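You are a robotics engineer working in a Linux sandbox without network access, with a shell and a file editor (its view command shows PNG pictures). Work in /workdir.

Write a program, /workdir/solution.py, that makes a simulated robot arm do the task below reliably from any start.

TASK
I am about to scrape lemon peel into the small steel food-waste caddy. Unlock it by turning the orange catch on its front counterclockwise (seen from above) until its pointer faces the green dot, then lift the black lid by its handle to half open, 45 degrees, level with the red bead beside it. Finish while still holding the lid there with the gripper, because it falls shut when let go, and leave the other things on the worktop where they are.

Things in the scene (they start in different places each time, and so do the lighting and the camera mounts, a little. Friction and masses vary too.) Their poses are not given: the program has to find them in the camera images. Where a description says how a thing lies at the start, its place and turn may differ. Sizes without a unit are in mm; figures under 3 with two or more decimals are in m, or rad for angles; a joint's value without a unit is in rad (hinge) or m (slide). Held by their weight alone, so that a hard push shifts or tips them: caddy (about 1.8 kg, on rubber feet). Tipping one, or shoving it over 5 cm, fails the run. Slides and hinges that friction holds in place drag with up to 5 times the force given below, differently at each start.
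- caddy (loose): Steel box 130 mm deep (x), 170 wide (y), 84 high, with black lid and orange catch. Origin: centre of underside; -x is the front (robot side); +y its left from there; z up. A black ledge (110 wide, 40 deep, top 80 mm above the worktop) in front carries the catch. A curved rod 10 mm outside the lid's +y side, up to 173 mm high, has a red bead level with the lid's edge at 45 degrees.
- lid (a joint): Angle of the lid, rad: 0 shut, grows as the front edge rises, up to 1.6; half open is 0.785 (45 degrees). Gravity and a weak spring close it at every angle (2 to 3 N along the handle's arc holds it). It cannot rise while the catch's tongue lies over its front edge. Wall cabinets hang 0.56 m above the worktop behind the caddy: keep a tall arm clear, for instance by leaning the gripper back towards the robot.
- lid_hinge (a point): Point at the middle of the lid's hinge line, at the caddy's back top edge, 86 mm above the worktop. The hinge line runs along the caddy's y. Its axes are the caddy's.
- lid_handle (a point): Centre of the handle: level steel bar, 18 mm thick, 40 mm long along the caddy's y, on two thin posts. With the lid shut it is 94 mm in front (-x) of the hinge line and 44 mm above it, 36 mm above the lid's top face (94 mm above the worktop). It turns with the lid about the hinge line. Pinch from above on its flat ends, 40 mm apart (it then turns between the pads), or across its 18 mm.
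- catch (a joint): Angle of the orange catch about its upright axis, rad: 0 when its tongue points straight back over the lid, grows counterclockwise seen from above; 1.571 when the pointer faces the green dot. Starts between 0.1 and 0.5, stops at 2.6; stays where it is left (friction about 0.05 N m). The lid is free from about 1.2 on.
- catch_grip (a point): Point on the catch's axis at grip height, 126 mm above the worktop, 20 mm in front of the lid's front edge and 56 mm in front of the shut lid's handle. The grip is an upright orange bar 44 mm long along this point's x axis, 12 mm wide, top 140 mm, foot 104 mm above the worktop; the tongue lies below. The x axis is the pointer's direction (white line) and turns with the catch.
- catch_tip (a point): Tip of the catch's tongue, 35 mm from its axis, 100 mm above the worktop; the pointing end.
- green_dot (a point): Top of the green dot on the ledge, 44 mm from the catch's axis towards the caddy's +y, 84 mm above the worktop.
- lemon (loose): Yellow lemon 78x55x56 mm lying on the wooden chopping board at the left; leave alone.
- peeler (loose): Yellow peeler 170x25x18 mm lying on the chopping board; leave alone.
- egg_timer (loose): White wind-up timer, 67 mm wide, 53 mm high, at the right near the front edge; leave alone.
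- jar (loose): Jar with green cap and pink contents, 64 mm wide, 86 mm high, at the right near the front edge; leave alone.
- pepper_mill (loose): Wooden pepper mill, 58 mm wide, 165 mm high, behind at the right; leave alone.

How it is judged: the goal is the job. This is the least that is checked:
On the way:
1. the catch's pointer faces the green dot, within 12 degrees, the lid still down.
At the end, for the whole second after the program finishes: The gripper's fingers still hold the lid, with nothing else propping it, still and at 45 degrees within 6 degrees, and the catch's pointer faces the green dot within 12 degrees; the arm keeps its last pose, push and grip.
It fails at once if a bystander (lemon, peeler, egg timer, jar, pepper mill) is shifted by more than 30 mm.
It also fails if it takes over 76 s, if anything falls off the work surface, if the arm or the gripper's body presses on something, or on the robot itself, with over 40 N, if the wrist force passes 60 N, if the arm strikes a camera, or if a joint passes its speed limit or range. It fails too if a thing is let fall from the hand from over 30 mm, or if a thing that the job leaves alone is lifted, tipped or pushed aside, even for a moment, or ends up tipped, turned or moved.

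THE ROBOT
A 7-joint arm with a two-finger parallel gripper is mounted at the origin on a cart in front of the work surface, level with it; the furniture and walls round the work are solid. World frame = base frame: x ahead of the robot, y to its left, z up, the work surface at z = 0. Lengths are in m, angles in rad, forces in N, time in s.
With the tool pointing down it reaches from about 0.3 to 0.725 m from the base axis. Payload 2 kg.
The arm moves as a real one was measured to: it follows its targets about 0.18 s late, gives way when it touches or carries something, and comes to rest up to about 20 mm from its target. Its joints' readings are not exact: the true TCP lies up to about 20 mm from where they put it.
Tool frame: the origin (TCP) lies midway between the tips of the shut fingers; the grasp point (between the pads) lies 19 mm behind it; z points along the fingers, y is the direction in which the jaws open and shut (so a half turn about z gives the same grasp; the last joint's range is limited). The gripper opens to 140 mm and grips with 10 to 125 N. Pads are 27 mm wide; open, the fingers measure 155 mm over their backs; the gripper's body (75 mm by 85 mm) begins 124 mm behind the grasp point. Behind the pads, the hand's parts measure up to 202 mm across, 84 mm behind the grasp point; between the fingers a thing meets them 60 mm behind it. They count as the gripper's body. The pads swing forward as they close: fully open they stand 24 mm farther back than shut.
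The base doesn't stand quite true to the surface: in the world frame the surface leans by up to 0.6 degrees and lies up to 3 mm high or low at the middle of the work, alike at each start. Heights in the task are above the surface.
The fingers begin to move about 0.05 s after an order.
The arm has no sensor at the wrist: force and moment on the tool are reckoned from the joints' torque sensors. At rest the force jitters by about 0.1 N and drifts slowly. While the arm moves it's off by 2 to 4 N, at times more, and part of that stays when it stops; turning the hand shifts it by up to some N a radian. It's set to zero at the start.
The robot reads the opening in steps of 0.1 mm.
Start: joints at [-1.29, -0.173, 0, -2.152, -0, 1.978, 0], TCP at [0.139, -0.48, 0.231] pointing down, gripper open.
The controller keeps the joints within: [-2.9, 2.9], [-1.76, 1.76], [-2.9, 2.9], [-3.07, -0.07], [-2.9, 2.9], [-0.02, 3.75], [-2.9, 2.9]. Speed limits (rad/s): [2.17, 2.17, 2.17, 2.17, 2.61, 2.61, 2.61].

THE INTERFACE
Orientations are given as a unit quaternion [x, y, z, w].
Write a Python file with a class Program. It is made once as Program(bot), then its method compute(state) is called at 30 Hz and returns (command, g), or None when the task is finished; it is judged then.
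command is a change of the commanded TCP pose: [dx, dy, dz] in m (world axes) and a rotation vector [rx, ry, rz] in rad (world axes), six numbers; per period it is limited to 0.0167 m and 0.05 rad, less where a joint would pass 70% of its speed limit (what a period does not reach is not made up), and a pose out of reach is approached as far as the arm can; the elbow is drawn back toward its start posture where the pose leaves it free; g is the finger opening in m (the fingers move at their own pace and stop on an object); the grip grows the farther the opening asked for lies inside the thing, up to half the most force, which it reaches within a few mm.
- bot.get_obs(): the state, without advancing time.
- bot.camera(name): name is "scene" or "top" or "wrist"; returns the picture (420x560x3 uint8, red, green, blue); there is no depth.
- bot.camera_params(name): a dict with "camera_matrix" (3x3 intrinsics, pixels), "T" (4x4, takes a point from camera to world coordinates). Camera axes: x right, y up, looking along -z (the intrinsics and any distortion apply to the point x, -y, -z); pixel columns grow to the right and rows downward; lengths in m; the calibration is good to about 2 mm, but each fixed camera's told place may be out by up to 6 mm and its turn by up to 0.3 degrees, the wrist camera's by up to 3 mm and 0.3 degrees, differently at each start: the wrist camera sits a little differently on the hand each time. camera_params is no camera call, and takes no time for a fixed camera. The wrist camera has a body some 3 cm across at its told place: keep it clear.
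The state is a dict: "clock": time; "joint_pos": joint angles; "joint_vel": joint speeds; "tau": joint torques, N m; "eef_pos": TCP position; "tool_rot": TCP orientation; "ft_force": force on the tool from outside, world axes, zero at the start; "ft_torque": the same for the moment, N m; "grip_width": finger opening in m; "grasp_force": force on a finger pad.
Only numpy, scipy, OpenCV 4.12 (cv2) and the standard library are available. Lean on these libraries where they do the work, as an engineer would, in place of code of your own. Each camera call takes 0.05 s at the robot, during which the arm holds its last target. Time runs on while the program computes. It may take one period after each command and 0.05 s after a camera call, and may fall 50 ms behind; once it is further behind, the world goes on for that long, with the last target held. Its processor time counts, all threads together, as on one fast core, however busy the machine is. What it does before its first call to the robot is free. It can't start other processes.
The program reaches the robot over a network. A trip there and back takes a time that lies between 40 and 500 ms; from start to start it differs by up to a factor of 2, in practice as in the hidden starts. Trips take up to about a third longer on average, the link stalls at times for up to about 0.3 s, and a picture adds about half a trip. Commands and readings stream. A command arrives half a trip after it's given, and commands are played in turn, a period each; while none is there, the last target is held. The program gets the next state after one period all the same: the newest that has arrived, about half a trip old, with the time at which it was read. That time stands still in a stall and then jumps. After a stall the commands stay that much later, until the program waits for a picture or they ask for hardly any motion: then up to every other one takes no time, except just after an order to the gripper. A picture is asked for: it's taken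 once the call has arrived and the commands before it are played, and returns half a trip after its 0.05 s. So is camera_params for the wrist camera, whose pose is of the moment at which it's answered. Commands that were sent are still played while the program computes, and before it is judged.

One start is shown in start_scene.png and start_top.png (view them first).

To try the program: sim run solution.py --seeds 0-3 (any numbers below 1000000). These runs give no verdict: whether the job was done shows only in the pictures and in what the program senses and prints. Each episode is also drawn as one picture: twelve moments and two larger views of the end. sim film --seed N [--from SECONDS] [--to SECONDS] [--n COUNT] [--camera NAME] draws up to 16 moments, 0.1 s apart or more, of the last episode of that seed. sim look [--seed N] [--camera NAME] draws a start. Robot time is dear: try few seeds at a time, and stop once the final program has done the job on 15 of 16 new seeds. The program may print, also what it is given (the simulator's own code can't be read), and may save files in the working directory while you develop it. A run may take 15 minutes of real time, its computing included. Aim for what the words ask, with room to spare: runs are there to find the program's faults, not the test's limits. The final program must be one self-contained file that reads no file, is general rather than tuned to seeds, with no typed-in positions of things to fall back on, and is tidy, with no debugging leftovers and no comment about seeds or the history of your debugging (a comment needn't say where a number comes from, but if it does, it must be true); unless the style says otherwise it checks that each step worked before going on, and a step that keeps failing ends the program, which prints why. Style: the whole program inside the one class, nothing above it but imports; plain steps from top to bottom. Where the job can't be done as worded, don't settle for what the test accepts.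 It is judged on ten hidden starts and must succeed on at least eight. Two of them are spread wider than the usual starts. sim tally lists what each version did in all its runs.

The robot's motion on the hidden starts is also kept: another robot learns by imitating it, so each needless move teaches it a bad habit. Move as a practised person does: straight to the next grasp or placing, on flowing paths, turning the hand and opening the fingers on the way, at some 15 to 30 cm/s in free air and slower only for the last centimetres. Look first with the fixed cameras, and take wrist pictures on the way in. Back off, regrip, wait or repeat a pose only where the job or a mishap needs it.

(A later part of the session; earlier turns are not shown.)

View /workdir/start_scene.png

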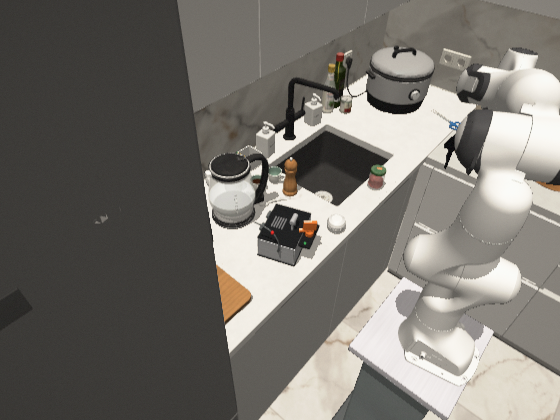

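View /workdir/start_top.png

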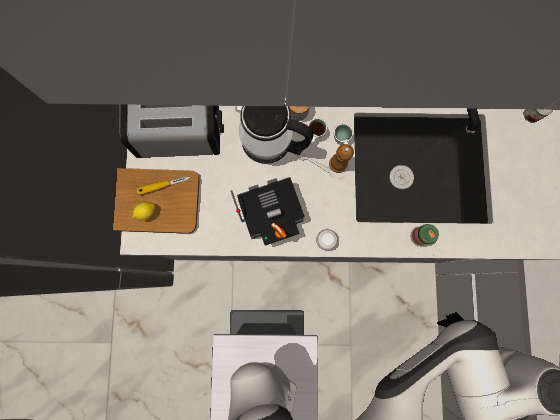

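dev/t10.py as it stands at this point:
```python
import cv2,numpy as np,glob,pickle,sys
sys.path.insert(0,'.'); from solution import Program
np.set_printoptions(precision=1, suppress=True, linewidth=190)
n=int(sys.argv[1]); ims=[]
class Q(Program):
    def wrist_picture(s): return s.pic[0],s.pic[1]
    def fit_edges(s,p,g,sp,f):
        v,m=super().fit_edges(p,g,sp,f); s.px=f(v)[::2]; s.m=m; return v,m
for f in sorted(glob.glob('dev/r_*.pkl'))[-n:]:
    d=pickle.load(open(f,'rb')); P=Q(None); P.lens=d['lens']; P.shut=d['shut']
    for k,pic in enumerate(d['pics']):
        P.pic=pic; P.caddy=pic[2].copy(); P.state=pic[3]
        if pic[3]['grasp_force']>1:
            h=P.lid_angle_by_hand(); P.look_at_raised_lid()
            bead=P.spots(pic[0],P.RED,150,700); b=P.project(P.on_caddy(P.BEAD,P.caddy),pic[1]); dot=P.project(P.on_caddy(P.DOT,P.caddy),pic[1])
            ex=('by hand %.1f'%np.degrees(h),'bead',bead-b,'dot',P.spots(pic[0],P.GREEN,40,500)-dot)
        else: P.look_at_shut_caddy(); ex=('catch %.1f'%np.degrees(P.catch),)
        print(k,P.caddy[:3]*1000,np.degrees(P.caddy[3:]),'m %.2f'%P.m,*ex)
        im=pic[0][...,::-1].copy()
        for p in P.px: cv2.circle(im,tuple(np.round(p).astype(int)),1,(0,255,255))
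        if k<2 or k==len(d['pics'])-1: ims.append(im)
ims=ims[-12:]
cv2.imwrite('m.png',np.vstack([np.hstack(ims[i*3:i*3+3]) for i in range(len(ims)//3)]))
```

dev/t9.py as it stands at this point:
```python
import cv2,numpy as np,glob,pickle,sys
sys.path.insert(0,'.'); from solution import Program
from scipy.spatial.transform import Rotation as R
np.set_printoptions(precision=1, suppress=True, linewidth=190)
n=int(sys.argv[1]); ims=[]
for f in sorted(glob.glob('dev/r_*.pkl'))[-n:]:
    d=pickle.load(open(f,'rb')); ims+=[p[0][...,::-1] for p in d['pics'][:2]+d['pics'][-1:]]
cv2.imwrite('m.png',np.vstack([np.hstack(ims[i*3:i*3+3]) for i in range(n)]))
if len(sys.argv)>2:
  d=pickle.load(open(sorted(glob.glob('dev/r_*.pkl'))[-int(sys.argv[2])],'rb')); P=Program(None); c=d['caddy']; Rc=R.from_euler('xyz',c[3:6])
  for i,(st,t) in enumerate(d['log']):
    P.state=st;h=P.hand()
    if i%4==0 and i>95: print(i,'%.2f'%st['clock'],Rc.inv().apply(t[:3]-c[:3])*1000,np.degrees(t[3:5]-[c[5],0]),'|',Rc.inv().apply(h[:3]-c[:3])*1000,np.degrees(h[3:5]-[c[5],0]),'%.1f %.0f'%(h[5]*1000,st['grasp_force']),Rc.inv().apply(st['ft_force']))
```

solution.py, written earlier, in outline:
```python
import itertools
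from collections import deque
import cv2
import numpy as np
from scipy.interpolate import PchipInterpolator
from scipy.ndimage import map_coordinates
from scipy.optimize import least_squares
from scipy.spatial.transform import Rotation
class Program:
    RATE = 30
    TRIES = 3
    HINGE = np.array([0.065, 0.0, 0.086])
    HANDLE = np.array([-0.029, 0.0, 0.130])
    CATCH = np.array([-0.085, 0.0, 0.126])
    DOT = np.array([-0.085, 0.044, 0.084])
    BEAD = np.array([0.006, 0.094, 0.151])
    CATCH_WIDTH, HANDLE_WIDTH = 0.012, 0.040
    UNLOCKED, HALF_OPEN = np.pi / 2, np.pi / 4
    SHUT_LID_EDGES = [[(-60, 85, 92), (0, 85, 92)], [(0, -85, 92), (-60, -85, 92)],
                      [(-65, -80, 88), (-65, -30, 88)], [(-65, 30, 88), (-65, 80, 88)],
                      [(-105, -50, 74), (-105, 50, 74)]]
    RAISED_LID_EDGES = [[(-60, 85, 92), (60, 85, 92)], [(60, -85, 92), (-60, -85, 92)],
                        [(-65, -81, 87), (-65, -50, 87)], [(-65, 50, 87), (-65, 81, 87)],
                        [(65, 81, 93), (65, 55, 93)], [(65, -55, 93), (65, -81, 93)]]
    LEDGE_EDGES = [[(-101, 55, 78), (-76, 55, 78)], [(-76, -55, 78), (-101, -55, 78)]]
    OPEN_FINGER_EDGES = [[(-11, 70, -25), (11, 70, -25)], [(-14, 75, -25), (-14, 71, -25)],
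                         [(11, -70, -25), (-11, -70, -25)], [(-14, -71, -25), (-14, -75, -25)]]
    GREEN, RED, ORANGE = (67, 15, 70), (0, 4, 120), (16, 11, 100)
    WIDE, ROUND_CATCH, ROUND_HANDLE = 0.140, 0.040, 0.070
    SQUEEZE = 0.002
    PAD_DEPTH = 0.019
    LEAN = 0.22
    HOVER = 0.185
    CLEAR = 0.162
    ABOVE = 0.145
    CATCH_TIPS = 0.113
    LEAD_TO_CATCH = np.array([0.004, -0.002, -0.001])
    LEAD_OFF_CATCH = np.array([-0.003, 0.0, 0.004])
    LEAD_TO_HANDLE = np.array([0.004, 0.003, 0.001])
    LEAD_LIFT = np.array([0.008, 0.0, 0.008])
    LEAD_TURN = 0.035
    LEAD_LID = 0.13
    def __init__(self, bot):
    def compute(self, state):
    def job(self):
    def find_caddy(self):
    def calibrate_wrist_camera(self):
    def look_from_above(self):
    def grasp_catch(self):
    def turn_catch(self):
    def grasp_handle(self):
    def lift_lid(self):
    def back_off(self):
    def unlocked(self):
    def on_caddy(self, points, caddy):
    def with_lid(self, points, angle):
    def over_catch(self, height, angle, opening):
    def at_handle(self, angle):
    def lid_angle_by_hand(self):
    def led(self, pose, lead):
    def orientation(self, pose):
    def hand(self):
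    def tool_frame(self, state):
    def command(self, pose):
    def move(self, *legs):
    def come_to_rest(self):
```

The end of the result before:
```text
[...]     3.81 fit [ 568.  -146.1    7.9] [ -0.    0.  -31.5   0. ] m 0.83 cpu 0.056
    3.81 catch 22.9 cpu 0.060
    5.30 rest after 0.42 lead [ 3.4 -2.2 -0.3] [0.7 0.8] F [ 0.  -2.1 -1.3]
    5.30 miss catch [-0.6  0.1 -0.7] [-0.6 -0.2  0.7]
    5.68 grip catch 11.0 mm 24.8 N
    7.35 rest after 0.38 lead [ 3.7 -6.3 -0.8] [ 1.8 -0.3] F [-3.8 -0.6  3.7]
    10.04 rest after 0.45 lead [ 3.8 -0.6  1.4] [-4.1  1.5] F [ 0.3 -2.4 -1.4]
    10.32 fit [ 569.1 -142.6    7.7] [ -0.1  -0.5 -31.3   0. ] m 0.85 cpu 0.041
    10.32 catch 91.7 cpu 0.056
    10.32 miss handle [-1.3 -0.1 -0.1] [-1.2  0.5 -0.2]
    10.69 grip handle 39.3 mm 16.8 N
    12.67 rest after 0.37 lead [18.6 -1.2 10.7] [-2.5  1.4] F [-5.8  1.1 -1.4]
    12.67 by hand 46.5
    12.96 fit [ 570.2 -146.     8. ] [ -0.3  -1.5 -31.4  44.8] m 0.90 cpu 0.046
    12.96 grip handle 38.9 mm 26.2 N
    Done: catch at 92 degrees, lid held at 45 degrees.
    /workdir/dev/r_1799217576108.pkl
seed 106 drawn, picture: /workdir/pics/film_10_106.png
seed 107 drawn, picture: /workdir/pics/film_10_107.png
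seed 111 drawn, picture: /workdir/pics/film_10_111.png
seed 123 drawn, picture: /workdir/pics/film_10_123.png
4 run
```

```bash
cd /workdir; python3 dev/t10.py 4; python3 dev/t9.py 1 2 >/dev/null; python3 dev/t10.py 4 >/dev/null
```

View /workdir/m.png

View /workdir/pics/film_10_107.png

```text
0 [531.7  23.5   7.6] [-0.2  0.1 11.4  0. ] m 0.79 catch 22.9
1 [531.7  27.    7.6] [-0.6 -0.2 11.3  0. ] m 0.83 catch 91.7
2 [533.8  24.8   8.1] [-0.8 -1.  11.2 45. ] m 0.91 by hand 46.2 bead [[-0.7  1.3]] dot [[ 0.2 -0.8]]
0 [555.4  10.4   7.7] [-1.2  0.4 44.8  0. ] m 0.85 catch 24.4
1 [554.2  13.4   6.9] [-1.4  0.3 44.8  0. ] m 0.82 catch 90.2
2 [556.6  12.9   8. ] [-1.4 -0.5 44.8 44.4] m 0.79 by hand 46.2 bead [[-0.4  1.8]] dot [[ 0.3 -0.7]]
0 [540.  -51.6   8.4] [  0.   -0.  -45.5   0. ] m 0.93 catch 14.3
1 [541.3 -49.1   7.7] [  0.3  -0.3 -45.    0. ] m 0.85 catch 90.2
2 [543.  -52.2   3.6] [  0.3   1.6 -45.2  44.8] m 0.61 by hand 48.3 bead [[ 5.4 -7.8]] dot [[ 0.8 -7.4]]
0 [ 568.  -146.1    7.9] [ -0.    0.  -31.5   0. ] m 0.83 catch 22.9
1 [ 569.1 -142.6    7.7] [ -0.1  -0.5 -31.3   0. ] m 0.85 catch 91.7
2 [ 570.2 -146.     8. ] [ -0.3  -1.5 -31.4  44.8] m 0.90 by hand 46.6 bead [[0.5 2.1]] dot [[ 0.7 -0.7]]
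```

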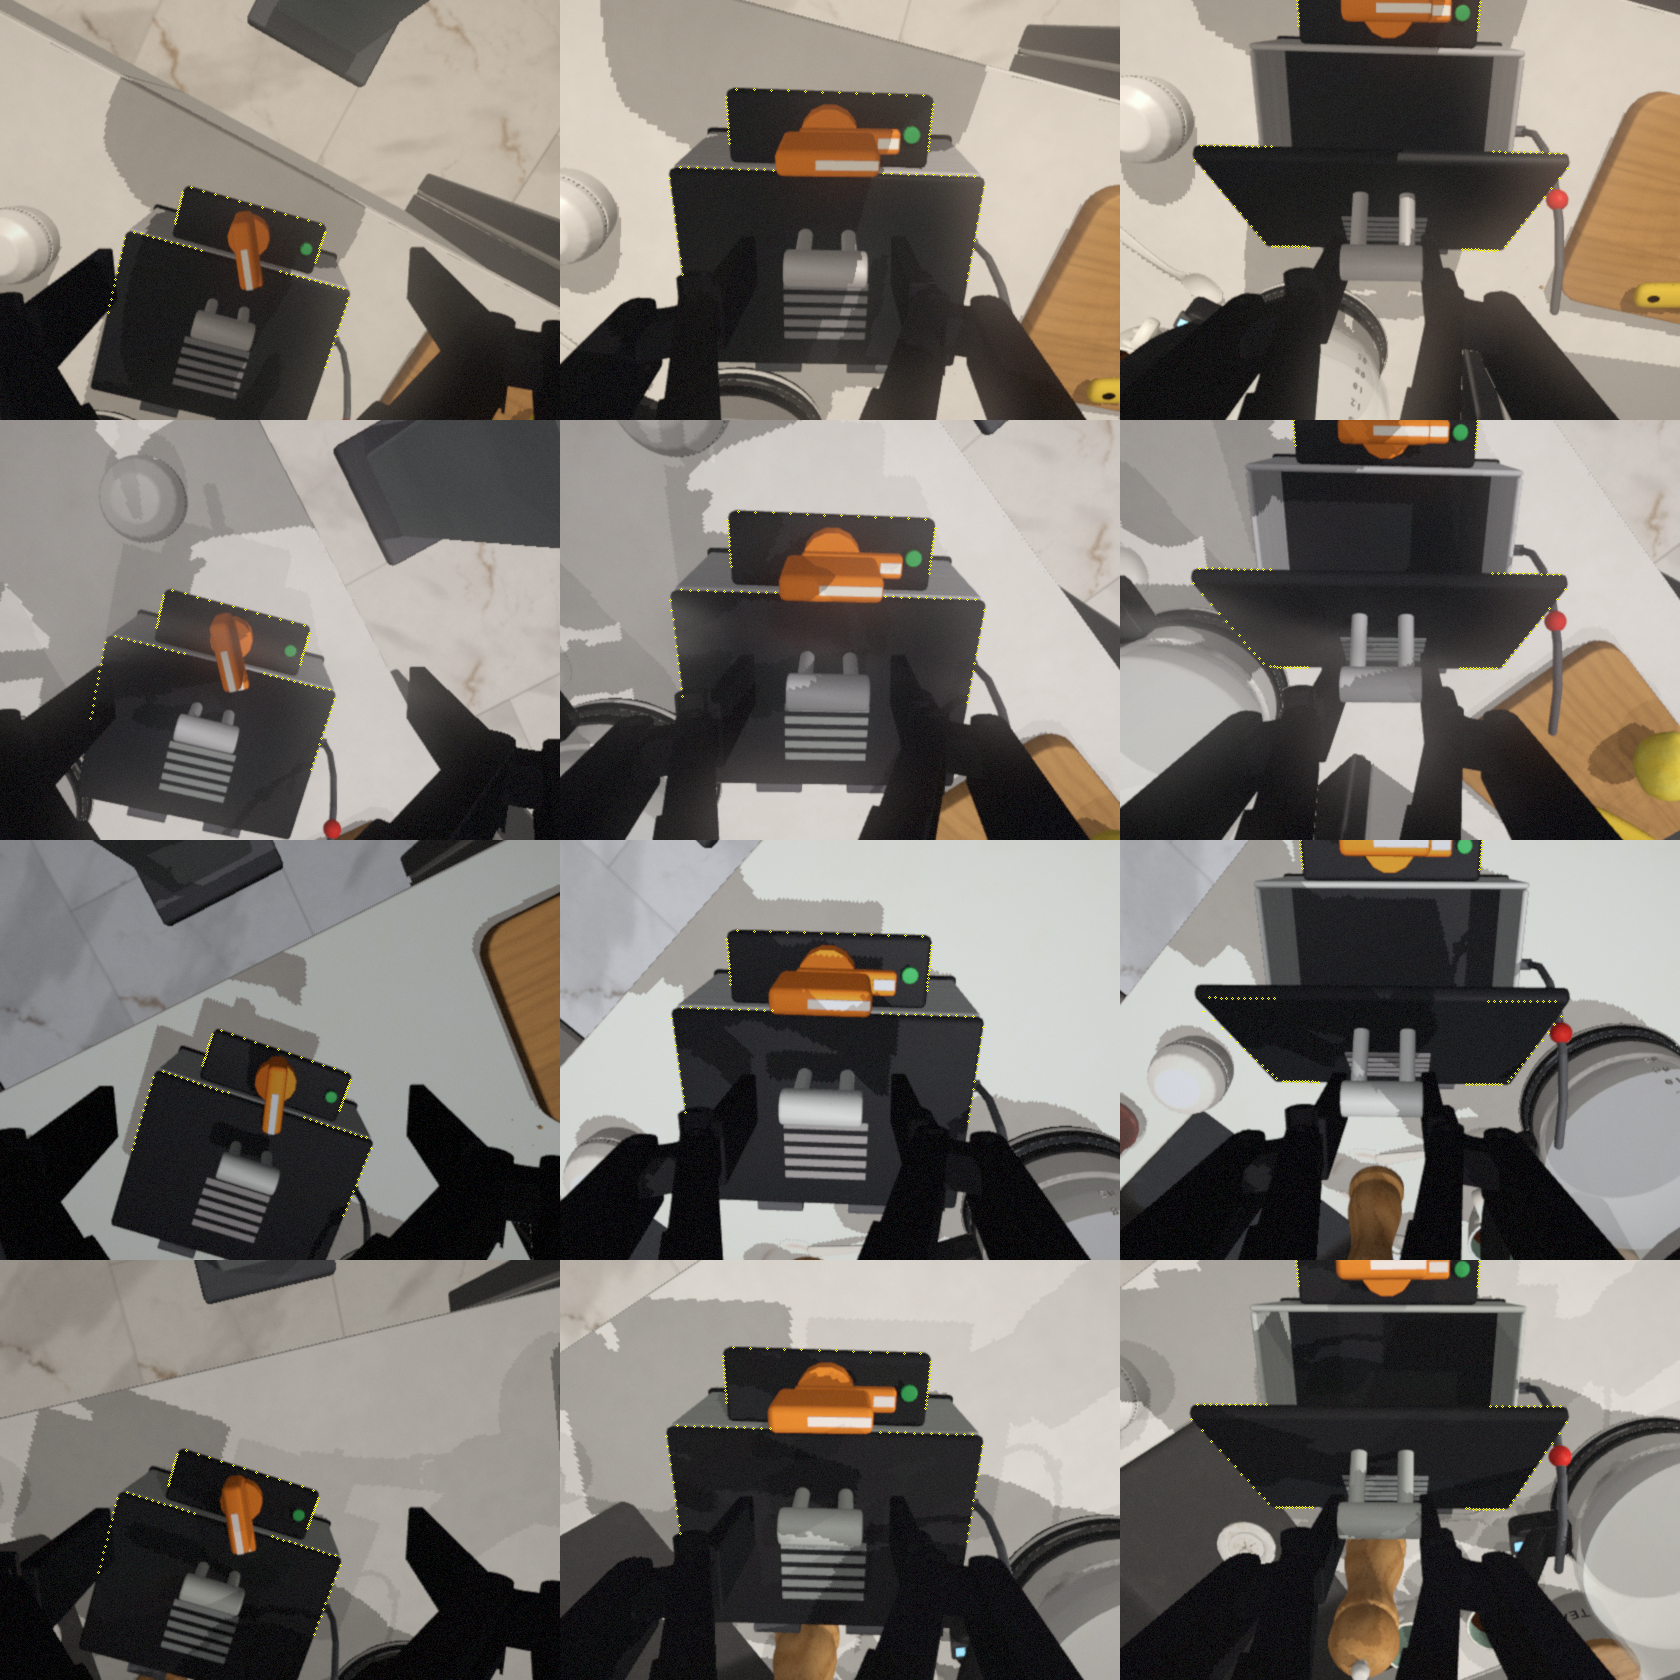

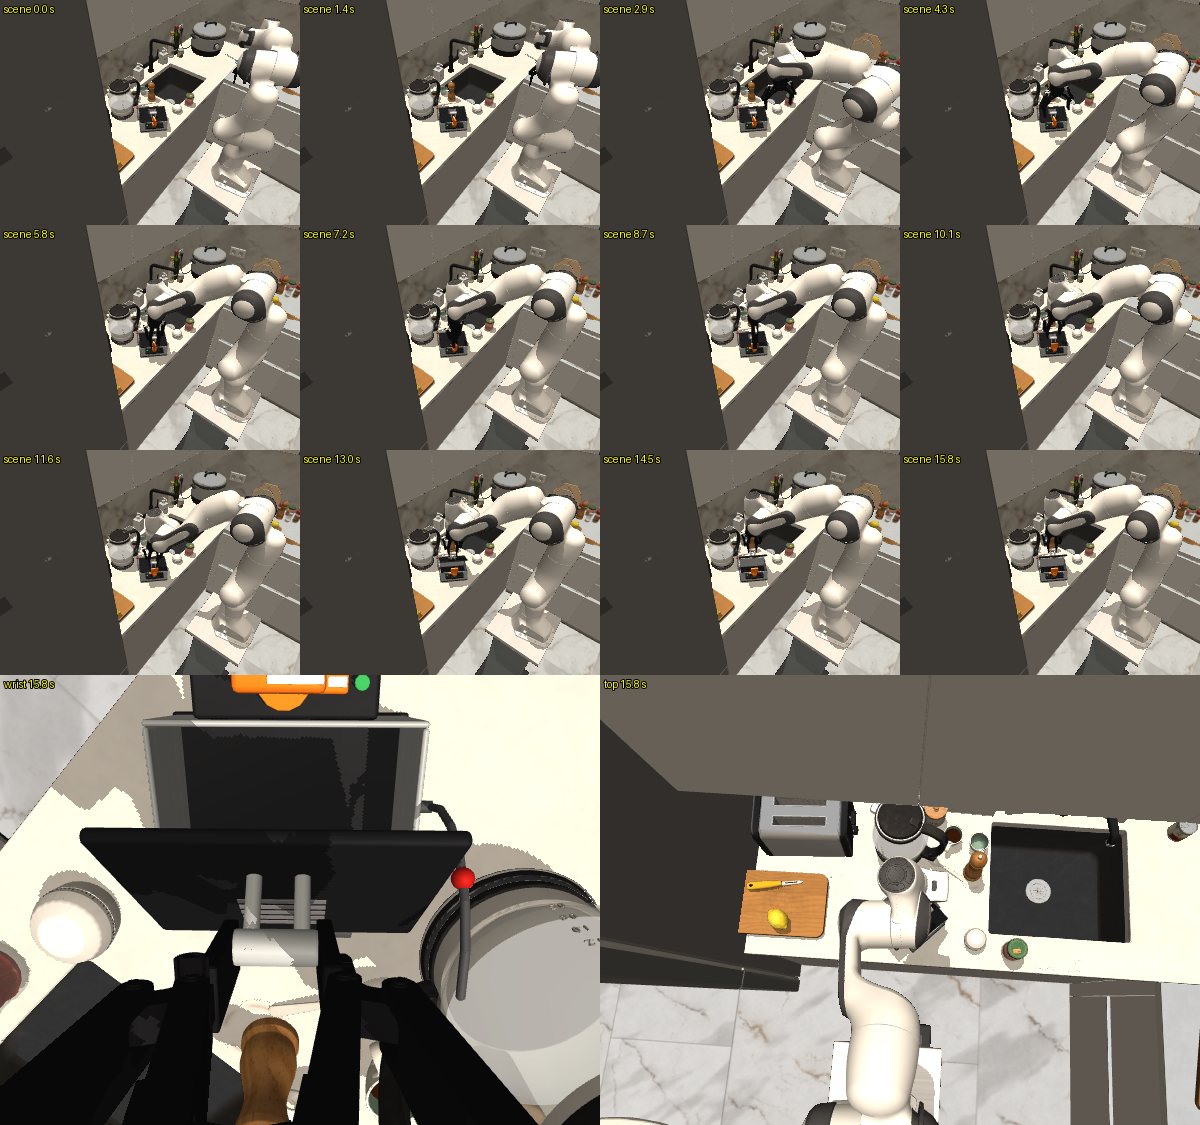

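```bash
cd /workdir; cat > dev/t12.py <<'E'
import numpy as np,glob,pickle,sys
sys.path.insert(0,'.'); from solution import Program
from scipy.spatial.transform import Rotation as R
np.set_printoptions(precision=2, suppress=True, linewidth=190)
lim=np.array([2.17]*4+[2.61]*3)
for f in sorted(glob.glob('dev/r_*.pkl'))[-int(sys.argv[1]):]:
    d=pickle.load(open(f,'rb')); L=d['log']; v=np.abs([s['joint_vel'] for s,t in L])/lim; t=np.array([s['clock'] for s,_ in L])
    T=np.array([x for _,x in L]); k=v.max(1).argmax()
    print(np.degrees(d['caddy'][5]).round(),v.max(0),'at',t[k],'cmd max',(np.linalg.norm(np.diff(T[:,:3],axis=0),axis=1).max()).round(4),np.abs(np.diff(T[:,3])).max().round(3),'q7 min',min(s['joint_pos'][6] for s,_ in L).round(2),'max gap',np.diff(t[2:]).max().round(2))
    F=np.array([s['ft_force'] for s,_ in L]); 
    print('   drift after end',(d['fin']['eef_pos']-L[-1][0]['eef_pos'])*1000, d['fin']['clock']-t[-1], d['fin']['joint_vel'])
E
python3 dev/t12.py 6; python3 dev/t9.py 1 2 | tail -62; python3 dev/t9.py 1 4 | tail -70
```

```text
21.0 [0.29 0.19 0.1  0.19 0.09 0.19 0.54] at 10.45 cmd max 0.011 0.055 q7 min -1.96 max gap 0.51
   drift after end [0.25 0.1  0.15] 1.2250000000000014 [ 0. -0. -0. -0.  0.  0.  0.]
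5.0 [0.29 0.2  0.12 0.2  0.07 0.18 0.58] at 10.4083 cmd max 0.011 0.055 q7 min -1.6 max gap 0.48
   drift after end [0.37 0.03 0.2 ] 1.2584 [-0.  0. -0.  0.  0.  0.  0.]
11.0 [0.29 0.2  0.11 0.2  0.08 0.19 0.57] at 9.425 cmd max 0.011 0.058 q7 min -1.78 max gap 0.35
   drift after end [0.41 0.09 0.16] 0.7833000000000006 [-0.  0.  0. -0.  0.  0. -0.]
45.0 [0.27 0.16 0.08 0.16 0.1  0.17 0.51] at 7.1667 cmd max 0.0106 0.058 q7 min -2.48 max gap 0.55
   drift after end [0.2  0.22 0.12] 0.8666999999999998 [-0. -0. -0. -0.  0.  0.  0.]
-45.0 [0.24 0.19 0.14 0.19 0.15 0.11 0.68] at 9.925 cmd max 0.0111 0.058 q7 min -0.79 max gap 0.51
   drift after end [ 0.27 -0.31  0.14] 0.8917000000000002 [ 0.  0.  0. -0. -0.  0.  0.]
-31.0 [0.22 0.14 0.13 0.15 0.13 0.15 0.64] at 9.075 cmd max 0.011 0.058 q7 min -1.25 max gap 0.33
   drift after end [ 0.25 -0.15  0.11] 0.8332999999999995 [ 0. -0. -0. -0. -0. -0. -0.]
120 5.13 [-87.1   0.9 135.6] [14.1  0. ] | [-98.7  -6.3 167.3] [16.5 -0.3] 53.1 0 [0.1 5.3 0.9]
124 5.28 [-86.8   0.8 124.7] [14.1  0. ] | [-94.   -4.4 156.9] [15.4 -0.4] 40.0 0 [0.1 4.1 1.8]
128 5.41 [-86.6   0.8 116.4] [14.1  0. ] | [-91.2  -2.5 147. ] [15.  -0.6] 40.0 0 [0.6 4.7 0. ]
132 5.53 [-86.5   0.8 114.2] [14.1  0. ] | [-89.8  -1.1 138.2] [14.9 -0.7] 40.0 0 [0.3 3.6 0.7]
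136 5.67 [-86.5   0.8 114.2] [14.1  0. ] | [-89.4  -0.6 127. ] [14.8 -0.8] 40.0 0 [3.1 3.9 0.4]
140 5.80 [-86.5   0.8 114.2] [14.1  0. ] | [-89.8  -0.9 118.5] [14.9 -0.9] 40.0 0 [ 1.7  5.1 -1.1]
144 5.94 [-86.5   0.8 114.2] [14.1  0. ] | [-90.1  -1.1 114.9] [14.9 -1. ] 40.0 0 [ 1.4  5.6 -0.5]
148 6.08 [-86.6   1.2 114.2] [14.1  0. ] | [-90.   -1.  114.9] [14.9 -1. ] 40.0 0 [ 1.   5.6 -0. ]
152 6.21 [-86.6   1.2 114.2] [14.1  0. ] | [-90.   -0.9 115. ] [14.9 -1. ] 39.1 0 [1.2 5.5 0. ]
156 6.33 [-86.6   1.2 114.2] [14.2  0. ] | [-90.    0.4 115.3] [14.8 -0.9] 11.5 16 [1.6 2.3 2.3]
160 6.47 [-86.6   1.2 114.2] [16.9  0. ] | [-89.9   0.2 115.4] [14.6 -0.8] 10.9 25 [-0.6  3.6  1.2]
164 6.59 [-86.6   1.2 114.2] [22.5  0. ] | [-89.9   0.1 115.4] [14.6 -0.9] 10.9 25 [-0.1  4.3 -0. ]
168 6.74 [-86.6   1.2 114.2] [30.4  0. ] | [-90.    0.1 115.5] [14.7 -0.8] 10.9 25 [ 0.4  5.  -0.9]
172 6.87 [-86.6   1.2 114.2] [39.9  0. ] | [-90.1   0.2 115.5] [16.4 -0.8] 10.9 26 [ 1.4  5.2 -0.5]
176 7.00 [-86.6   1.2 114.2] [50.3  0. ] | [-90.1   0.3 115.5] [21.4 -0.7] 10.9 26 [ 1.7  5.  -0.1]
180 7.13 [-86.6   1.2 114.2] [60.8  0. ] | [-90.2   0.6 115.5] [28.9 -0.7] 10.9 26 [-1.3  5.4 -0.3]
184 7.28 [-86.6   1.2 114.2] [70.9  0. ] | [-90.3   0.9 115.5] [38.7 -0.7] 10.9 26 [-0.2  5.8 -0.6]
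188 7.41 [-86.6   1.2 114.2] [79.6  0. ] | [-90.6   1.2 115.4] [48.9 -0.6] 10.9 26 [-0.5  4.6  0. ]
192 7.53 [-86.6   1.2 114.2] [86.5  0. ] | [-90.9   1.4 115.4] [58.6 -0.5] 10.9 26 [ 1.2  4.8 -1.2]
196 7.67 [-86.6   1.2 114.2] [90.7  0. ] | [-91.2   1.6 115.4] [69.  -0.3] 10.9 27 [-2.   5.5 -0.2]
200 7.81 [-86.6   1.2 114.2] [91.8  0. ] | [-91.5   1.8 115.4] [77.6 -0.2] 10.9 28 [-3.1  5.8  1.2]
204 7.94 [-86.6   1.2 114.2] [91.8  0. ] | [-91.7   1.9 115.4] [84.2 -0.1] 11.0 28 [-1.9  4.1  3.4]
208 8.07 [-86.6   1.2 114.2] [91.8  0. ] | [-91.8   2.  115.4] [88.1 -0. ] 11.0 28 [-2.8  2.4  4.5]
212 8.21 [-86.6   1.2 114.5] [91.8  0. ] | [-91.9   2.  115.3] [89.7 -0. ] 11.0 28 [-3.2  1.3  4.5]
216 8.32 [-87.3   1.  122. ] [91.2  0.1] | [-91.9   2.  115.4] [90. -0.] 11.0 28 [-3.2  1.6  4.4]
220 8.47 [-88.6   0.8 135.1] [90.   0.2] | [-92.1   1.9 115.2] [90.3 -0.1] 18.9 0 [-0.8  3.3  1.5]
224 8.59 [-89.8   0.5 148.9] [88.2  0.5] | [-91.2   1.  115.1] [90.5 -0.1] 39.9 0 [-0.5  3.1  0.5]
228 8.74 [-90.6   0.4 158.1] [85.9  0.8] | [-89.3   0.5 116.6] [90.2  0.1] 40.0 0 [-0.4  2.8 -0.1]
232 8.88 [-88.8   0.5 160.7] [81.3  1.4] | [-86.    2.2 124.6] [90.1  0.6] 40.0 0 [-1.3  3.9 -1.7]
236 9.00 [-81.7   1.  162.7] [70.7  2.8] | [-84.9   2.4 137. ] [88.9  0.8] 40.0 0 [-1.1  4.8  0.1]
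240 9.13 [-72.2   1.6 164.1] [57.5  4.6] | [-84.3   2.3 149.2] [86.7  1.2] 41.0 0 [-2.4  5.9 -0.7]
244 9.28 [-63.5   2.1 164.8] [45.4  6.2] | [-82.4   2.9 156.2] [80.8  1.9] 45.5 0 [-1.8  3.9 -0.1]
248 9.40 [-56.    2.6 164. ] [34.5  7.7] | [-79.7   1.6 158.8] [72.   2.4] 50.1 0 [-2.3  5.  -1.1]
252 9.54 [-47.9   3.1 161. ] [22.8  9.3] | [-70.6   1.6 161.3] [60.5  3.4] 55.1 0 [0.4 3.6 0.3]
256 9.67 [-40.6   3.5 156.7] [12.2 10.7] | [-62.1   3.6 162.2] [50.   4.8] 58.4 0 [-1.1  5.1 -0.2]
260 9.79 [-35.3   3.8 151.7] [ 4.7 11.7] | [-55.3   5.3 161.3] [39.4  6.1] 62.0 0 [-0.4  3.2 -0.2]
264 9.93 [-33.1   3.9 146.1] [ 1.7 12.1] | [-49.    5.3 159.1] [28.2  7.5] 65.3 0 [0.3 4.5 0.4]
268 10.07 [-31.7   3.9 136.9] [-0.  12.3] | [-44.4   3.8 156.9] [17.4  9.1] 67.8 0 [-0.1  4.6  1.6]
272 10.20 [-30.5   3.9 126.4] [-1.3 12.5] | [-41.5   2.9 153.9] [10.3 10.3] 68.7 0 [0.3 3.7 0.6]
276 10.34 [-29.8   3.9 118.4] [-2.  12.6] | [-38.9   2.7 148.1] [ 6.5 10.9] 69.3 0 [-0.9  3.   1.2]
280 10.47 [-29.6   3.9 116.2] [-2.2 12.6] | [-36.3   2.2 140. ] [ 4.4 11.1] 69.7 0 [ 0.7  2.1 -0.2]
284 10.61 [-29.6   3.9 116.2] [-2.2 12.6] | [-34.6   1.8 128.7] [ 3.  11.3] 70.0 0 [0.8 3.1 0.6]
288 10.73 [-29.6   3.9 116.2] [-2.2 12.6] | [-34.    1.6 120. ] [ 2.2 11.3] 70.0 0 [1.9 4.2 2.2]
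292 10.88 [-29.6   3.9 116.2] [-2.2 12.6] | [-33.8   1.7 115.4] [ 2.  11.2] 70.0 0 [0.7 3.4 1.8]
296 11.31 [-29.6   3.8 116.2] [-2.2 12.6] | [-32.6   0.7 115.3] [ 1.8 11.2] 70.0 0 [0.8 3.6 0.7]
300 11.44 [-29.6   3.7 116.2] [-2.2 12.6] | [-32.4   0.6 115.3] [ 1.8 11.2] 70.0 0 [1.  3.8 0.7]
304 11.57 [-29.6   3.7 116.2] [-2.2 12.6] | [-32.5   0.7 115.3] [ 1.8 11.2] 43.5 0 [1.1 3.8 1. ]
308 11.72 [-27.6   4.8 121. ] [-2.2 12.6] | [-32.5   1.1 115.4] [ 1.7 11.3] 39.1 27 [-0.5  2.7  2.7]
312 11.85 [-24.    6.4 129.3] [-2.2 12.6] | [-32.5   1.1 115.5] [ 1.7 11.3] 39.1 27 [-0.5  2.6  2.7]
316 11.97 [-20.1   6.7 136.4] [-2.2 12.6] | [-32.5   1.1 115.5] [ 1.7 11.3] 39.1 26 [-0.7  2.7  2.7]
320 12.11 [-14.9   6.4 144.1] [-2.2 12.6] | [-32.3   1.3 115.8] [ 1.6 11.3] 38.9 26 [-2.5  1.6  1.6]
324 12.25 [ -7.5   6.4 152.9] [-2.2 12.6] | [-31.8   1.3 116.6] [ 1.6 11.3] 38.9 26 [-3.8  1.4 -0.5]
328 12.38 [  1.4   6.4 161.4] [-2.2 12.6] | [-30.3   1.3 119.7] [ 1.4 11.2] 38.9 26 [-3.8  1.4 -3.3]
332 12.51 [ 11.3   6.4 168.8] [-2.2 12.6] | [-27.1   1.1 124.8] [ 1.1 11.2] 38.9 26 [-4.8  0.6 -2.8]
336 12.65 [ 21.2   6.3 174.7] [-2.2 12.6] | [-20.    1.1 134.6] [ 0.8 11.4] 38.9 26 [-5.7  1.5 -1.2]
340 12.78 [ 30.3   6.3 178.8] [-2.2 12.6] | [-10.3   0.8 146. ] [ 0.6 11.6] 38.9 26 [-2.   2.7 -2.2]
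344 12.91 [ 37.3   6.3 181.3] [-2.2 12.6] | [  0.3   0.7 155.9] [ 0.5 12.1] 38.9 26 [-1.2  4.4 -4.3]
348 13.04 [ 41.5   6.3 182.6] [-2.2 12.6] | [  9.7   0.6 162.6] [ 0.5 12.2] 38.9 26 [-4.3  2.6 -2.1]
352 13.18 [ 43.4   6.3 183.1] [-2.2 12.6] | [ 17.4   0.4 167.1] [ 0.4 12.1] 38.9 26 [-4.3  1.8 -1.2]
356 13.32 [ 43.4   6.3 183.1] [-2.2 12.6] | [ 23.5   0.3 170.1] [ 0.4 12. ] 38.9 26 [-4.8  2.7 -0.6]
360 13.44 [ 43.4   6.3 183.1] [-2.2 12.6] | [ 27.5   0.2 171.8] [ 0.4 12. ] 38.9 26 [-4.6  2.   0.3]
364 13.57 [ 43.4   6.3 183.1] [-2.2 12.6] | [ 29.7   0.2 172.7] [ 0.4 12. ] 38.9 26 [-5.   1.6  0.9]
96 4.09 [-89.    2.3 173.6] [18.6  0. ] | [-99.4   7.6 177.6] [16.6 -0.2] 139.9 0 [-1.   0.2  0.1]
100 4.22 [-85.4  -1.1 164.6] [20.6  0. ] | [-99.4   7.8 177.6] [16.7 -0.2] 136.2 0 [-0.9  0.2 -0.5]
104 4.34 [-82.2  -4.1 154. ] [22.4  0. ] | [-99.    7.2 177.2] [16.9 -0.2] 116.9 0 [-1.3  0.9 -0.4]
108 4.49 [-80.9  -5.3 144.6] [23.1  0. ] | [-95.8   4.7 173.6] [18.1 -0.1] 80.0 0 [-2.   0.6  2.7]
112 4.62 [-81.1  -5.2 134.6] [23.1  0. ] | [-92.8   2.1 166.4] [19.4 -0.1] 67.8 0 [-1.5  0.4  0.9]
116 4.76 [-81.3  -5.1 123.6] [23.1  0. ] | [-90.3  -0.2 159.2] [20.5 -0.1] 42.5 0 [-0.5  0.6 -0.1]
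120 4.89 [-81.5  -5.1 115.4] [23.1  0. ] | [-87.   -2.1 151.3] [21.5 -0.1] 40.0 0 [-1.1  1.4 -0.3]
124 5.03 [-81.5  -5.  113.1] [23.1  0. ] | [-84.6  -2.7 142.3] [21.8 -0.1] 40.0 0 [0.4 0.1 1.3]
128 5.16 [-81.5  -5.  113.1] [23.1  0. ] | [-83.9  -2.6 131.6] [22.1 -0.1] 40.0 0 [-1.4 -0.3  2.2]
132 5.29 [-81.5  -5.  113.1] [23.1  0. ] | [-84.5  -2.3 121.4] [22.3 -0.2] 40.0 0 [-1.4 -0.8  1.1]
136 5.42 [-81.5  -5.  113.1] [23.1  0. ] | [-85.2  -2.1 115. ] [22.4 -0.3] 40.0 0 [-0.8  0.6  0.5]
140 5.55 [-81.5  -5.2 113.1] [23.1  0. ] | [-85.3  -2.1 113.8] [22.5 -0.4] 40.0 0 [-0.9  0.8  0.7]
144 5.69 [-81.4  -5.4 113.1] [23.1  0. ] | [-85.2  -2.1 113.9] [22.5 -0.3] 40.0 0 [-0.5  0.6  1.1]
148 5.83 [-81.4  -5.4 113.1] [23.1  0. ] | [-85.1  -2.1 114.1] [22.6 -0.3] 39.1 0 [-0.5  0.3  0.9]
152 5.96 [-81.4  -5.4 113.1] [23.3  0. ] | [-85.8   0.7 114.6] [22.7 -0.3] 11.3 25 [-5.4 -0.8  2.6]
156 6.09 [-81.4  -5.4 113.1] [26.3  0. ] | [-85.9   0.4 114.7] [23.2 -0.5] 11.0 28 [-2.6  2.5  1.1]
160 6.22 [-81.4  -5.4 113.1] [32.5  0. ] | [-86.    0.4 114.7] [23.2 -0.4] 11.0 28 [-2.   2.2  0.3]
164 6.35 [-81.4  -5.4 113.1] [41.  0.] | [-86.    0.4 114.7] [23.2 -0.4] 11.0 28 [-2.1  2.3  0.1]
168 6.48 [-81.4  -5.4 113.1] [51.1  0. ] | [-86.    0.4 114.7] [24.2 -0.4] 11.0 28 [-2.8  1.7  0.7]
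172 6.62 [-81.4  -5.4 113.1] [61.7  0. ] | [-86.    0.4 114.7] [28.9 -0.4] 11.0 28 [-2.7  2.8 -0.9]
176 6.76 [-81.4  -5.4 113.1] [71.9  0. ] | [-86.    0.3 114.7] [36.1 -0.2] 11.0 28 [-1.9  0.9 -2.1]
180 6.89 [-81.4  -5.4 113.1] [80.9  0. ] | [-86.    0.2 114.6] [45.2  0.1] 11.0 28 [-1.3  2.4 -0.1]
184 7.03 [-81.4  -5.4 113.1] [87.8  0. ] | [-86.    0.1 114.6] [55.4  0.3] 11.0 28 [-2.1  2.   0.2]
188 7.16 [-81.4  -5.4 113.1] [91.7  0. ] | [-85.9  -0.  114.6] [65.6  0.5] 11.0 28 [-2.6  1.6 -0.4]
192 7.29 [-81.4  -5.4 113.1] [92.2  0. ] | [-85.8   0.  114.6] [75.1  0.7] 11.0 27 [-1.5  1.7 -0.7]
196 7.42 [-81.4  -5.4 113.1] [92.2  0. ] | [-85.7   0.2 114.6] [82.8  0.8] 11.0 27 [-2.5  2.  -0.3]
200 7.55 [-81.4  -5.4 113.1] [92.2  0. ] | [-85.6   0.2 114.6] [87.8  1. ] 11.0 26 [-2.3  2.4 -0.6]
204 7.67 [-81.4  -5.4 113.1] [92.2  0. ] | [-85.6   0.3 114.6] [90.  1.] 11.0 26 [-2.7  1.4  0.4]
208 7.82 [-81.7  -4.9 118.3] [91.9  0. ] | [-85.6   0.3 114.6] [90.7  0.9] 11.0 26 [-2.5  0.7  1. ]
212 7.95 [-82.2  -3.7 130.5] [90.8  0.2] | [-85.6   0.3 114.5] [90.9  0.9] 15.0 0 [-4.  -1.5  1.1]
216 8.08 [-82.8  -2.1 144.6] [89.1  0.4] | [-86.   -0.7 114.2] [90.9  0.9] 39.9 0 [-2.4 -0.9  2.4]
220 8.22 [-83.1  -0.6 155.4] [87.   0.7] | [-84.8  -1.6 115.4] [90.9  0.9] 40.0 0 [-3.8 -1.3  1.6]
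224 8.36 [-82.    0.6 159.1] [83.5  1.2] | [-81.9  -2.3 122.4] [90.7  0.9] 40.0 0 [-3.2 -0.7 -0.3]
228 8.49 [-75.5   0.8 160.9] [74.1  2.4] | [-81.   -2.4 135.3] [89.5  0.9] 40.0 0 [-3.   0.3 -1. ]
232 8.61 [-65.8   0.4 162.1] [61.3  4.2] | [-80.5  -2.5 146.1] [87.6  0.8] 40.8 0 [-2.7 -0.3 -0.3]
236 8.76 [-56.1  -0.  162.6] [48.6  5.9] | [-78.1  -0.3 153.2] [81.8  1.5] 44.9 0 [-2.2 -0.7  1. ]
240 8.89 [-48.3  -0.1 161.9] [37.8  7.3] | [-74.5   0.8 156.2] [72.4  2.7] 50.1 0 [-2.3  0.1  0.9]
244 9.03 [-39.9  -0.2 159. ] [26.1  8.9] | [-70.7   0.3 159.4] [61.6  4.2] 54.6 0 [-4.1 -0.2  1. ]
248 9.16 [-32.   -0.2 154.6] [15.1 10.3] | [-63.5  -0.9 161.7] [50.6  5.5] 58.4 0 [-3.3  0.3  0.9]
252 9.29 [-26.   -0.1 149.5] [ 6.6 11.5] | [-51.7  -1.8 163. ] [39.6  6.8] 62.1 0 [-2.4  1.2  0.5]
256 9.43 [-23.2  -0.1 144.2] [ 2.6 12. ] | [-40.   -2.  160.6] [28.4  8.2] 65.4 0 [-1.5  0.   1.4]
260 9.56 [-22.   -0.  135.8] [ 0.8 12.3] | [-31.6  -0.3 155.3] [18.3  9.6] 67.8 0 [-1.2  0.4  1.2]
264 9.69 [-21.2   0.1 125.3] [-0.6 12.4] | [-27.    3.  149.5] [11.1 10.6] 68.6 0 [-3.   0.6  2.5]
268 9.82 [-20.7   0.2 116.3] [-1.5 12.6] | [-25.8   4.6 145. ] [ 7.6 11. ] 69.1 0 [-1.8  1.1  2.4]
272 9.96 [-20.5   0.3 112.5] [-1.8 12.6] | [-24.6   4.  139.1] [ 5.3 11.5] 69.6 0 [-0.7  0.   1.8]
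276 10.08 [-20.5   0.3 112.5] [-1.8 12.6] | [-24.2   3.1 130.3] [ 3.8 11.7] 69.8 0 [-2.5  1.6  0.6]
280 10.22 [-20.5   0.3 112.5] [-1.8 12.6] | [-24.4   2.2 119.5] [ 2.7 11.7] 70.0 0 [-1.2  1.1  1.6]
284 10.35 [-20.5   0.3 112.5] [-1.8 12.6] | [-24.7   1.6 113.4] [ 2.3 11.5] 70.0 0 [-2.1  0.9  0.8]
288 10.81 [-20.5   0.9 112.5] [-1.8 12.6] | [-24.4   1.2 111.9] [ 2.1 11.4] 70.0 0 [-2.   1.4  1.1]
292 10.93 [-20.5   1.6 112.5] [-1.8 12.6] | [-24.4   1.5 111.9] [ 2.1 11.5] 70.0 0 [-2.1  1.3  1.2]
296 11.07 [-20.5   1.6 112.5] [-1.8 12.6] | [-24.4   1.6 111.9] [ 2.1 11.5] 45.5 0 [-2.1  1.2  1.3]
300 11.21 [-18.    1.3 117.2] [-1.8 12.6] | [-24.4   2.4 112. ] [ 2.  11.4] 39.1 27 [-4.9  1.8  5. ]
304 11.34 [-13.3   1.  125.3] [-1.8 12.6] | [-24.4   2.4 112.1] [ 2.  11.4] 39.1 27 [-4.7  2.   4.3]
308 11.47 [ -8.9   1.  132.3] [-1.8 12.6] | [-24.4   2.4 112.1] [ 2.  11.4] 39.1 27 [-4.4  1.6  3.8]
312 11.60 [ -3.6   1.  139.7] [-1.8 12.6] | [-24.    2.4 112.6] [ 2.  11.5] 39.1 27 [-6.1  1.6  1.9]
316 11.74 [  4.1   1.  148.2] [-1.8 12.6] | [-23.5   2.4 113.8] [ 2.  11.4] 38.9 27 [-4.9  0.7 -1.9]
320 11.86 [ 13.4   1.1 156.3] [-1.8 12.6] | [-21.9   2.3 117. ] [ 1.9 11.3] 38.9 27 [-4.   0.2 -5.3]
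324 12.01 [ 23.5   1.1 163.2] [-1.8 12.6] | [-17.5   2.  124.3] [ 1.7 11.2] 38.9 26 [-4.7 -0.4 -4.7]
328 12.14 [ 33.6   1.1 168.6] [-1.8 12.6] | [-10.6   1.7 133.6] [ 1.6 11.3] 38.9 26 [-4.7 -0.4 -3.8]
332 12.26 [ 42.9   1.1 172.3] [-1.8 12.6] | [ -3.4   1.5 141.5] [ 1.6 11.3] 38.9 26 [-4.1  1.3 -4.2]
336 12.40 [ 49.9   1.1 174.6] [-1.8 12.6] | [  5.4   1.2 149.3] [ 1.6 11.2] 38.9 26 [-5.7  0.3 -3.8]
340 12.54 [ 54.2   1.1 175.6] [-1.8 12.6] | [ 14.4   1.  155.6] [ 1.6 11.1] 38.9 26 [-6.  -1.  -1.8]
344 12.68 [ 56.1   1.1 176. ] [-1.8 12.6] | [ 22.6   0.8 160.3] [ 1.6 11.1] 38.9 27 [-8.4  1.5 -0.5]
348 12.81 [ 56.1   1.1 176. ] [-1.8 12.6] | [ 29.4   0.7 163.5] [ 1.6 11.1] 38.9 27 [-8.2  0.2  0.7]
352 12.94 [ 56.1   1.1 176. ] [-1.8 12.6] | [ 34.1   0.7 165.3] [ 1.5 11.1] 38.9 27 [-7.4  1.   1.7]
356 13.07 [ 56.1   1.1 176. ] [-1.8 12.6] | [ 36.4   0.6 166.2] [ 1.5 11.1] 38.9 27 [-7.3  1.6  1.9]
```

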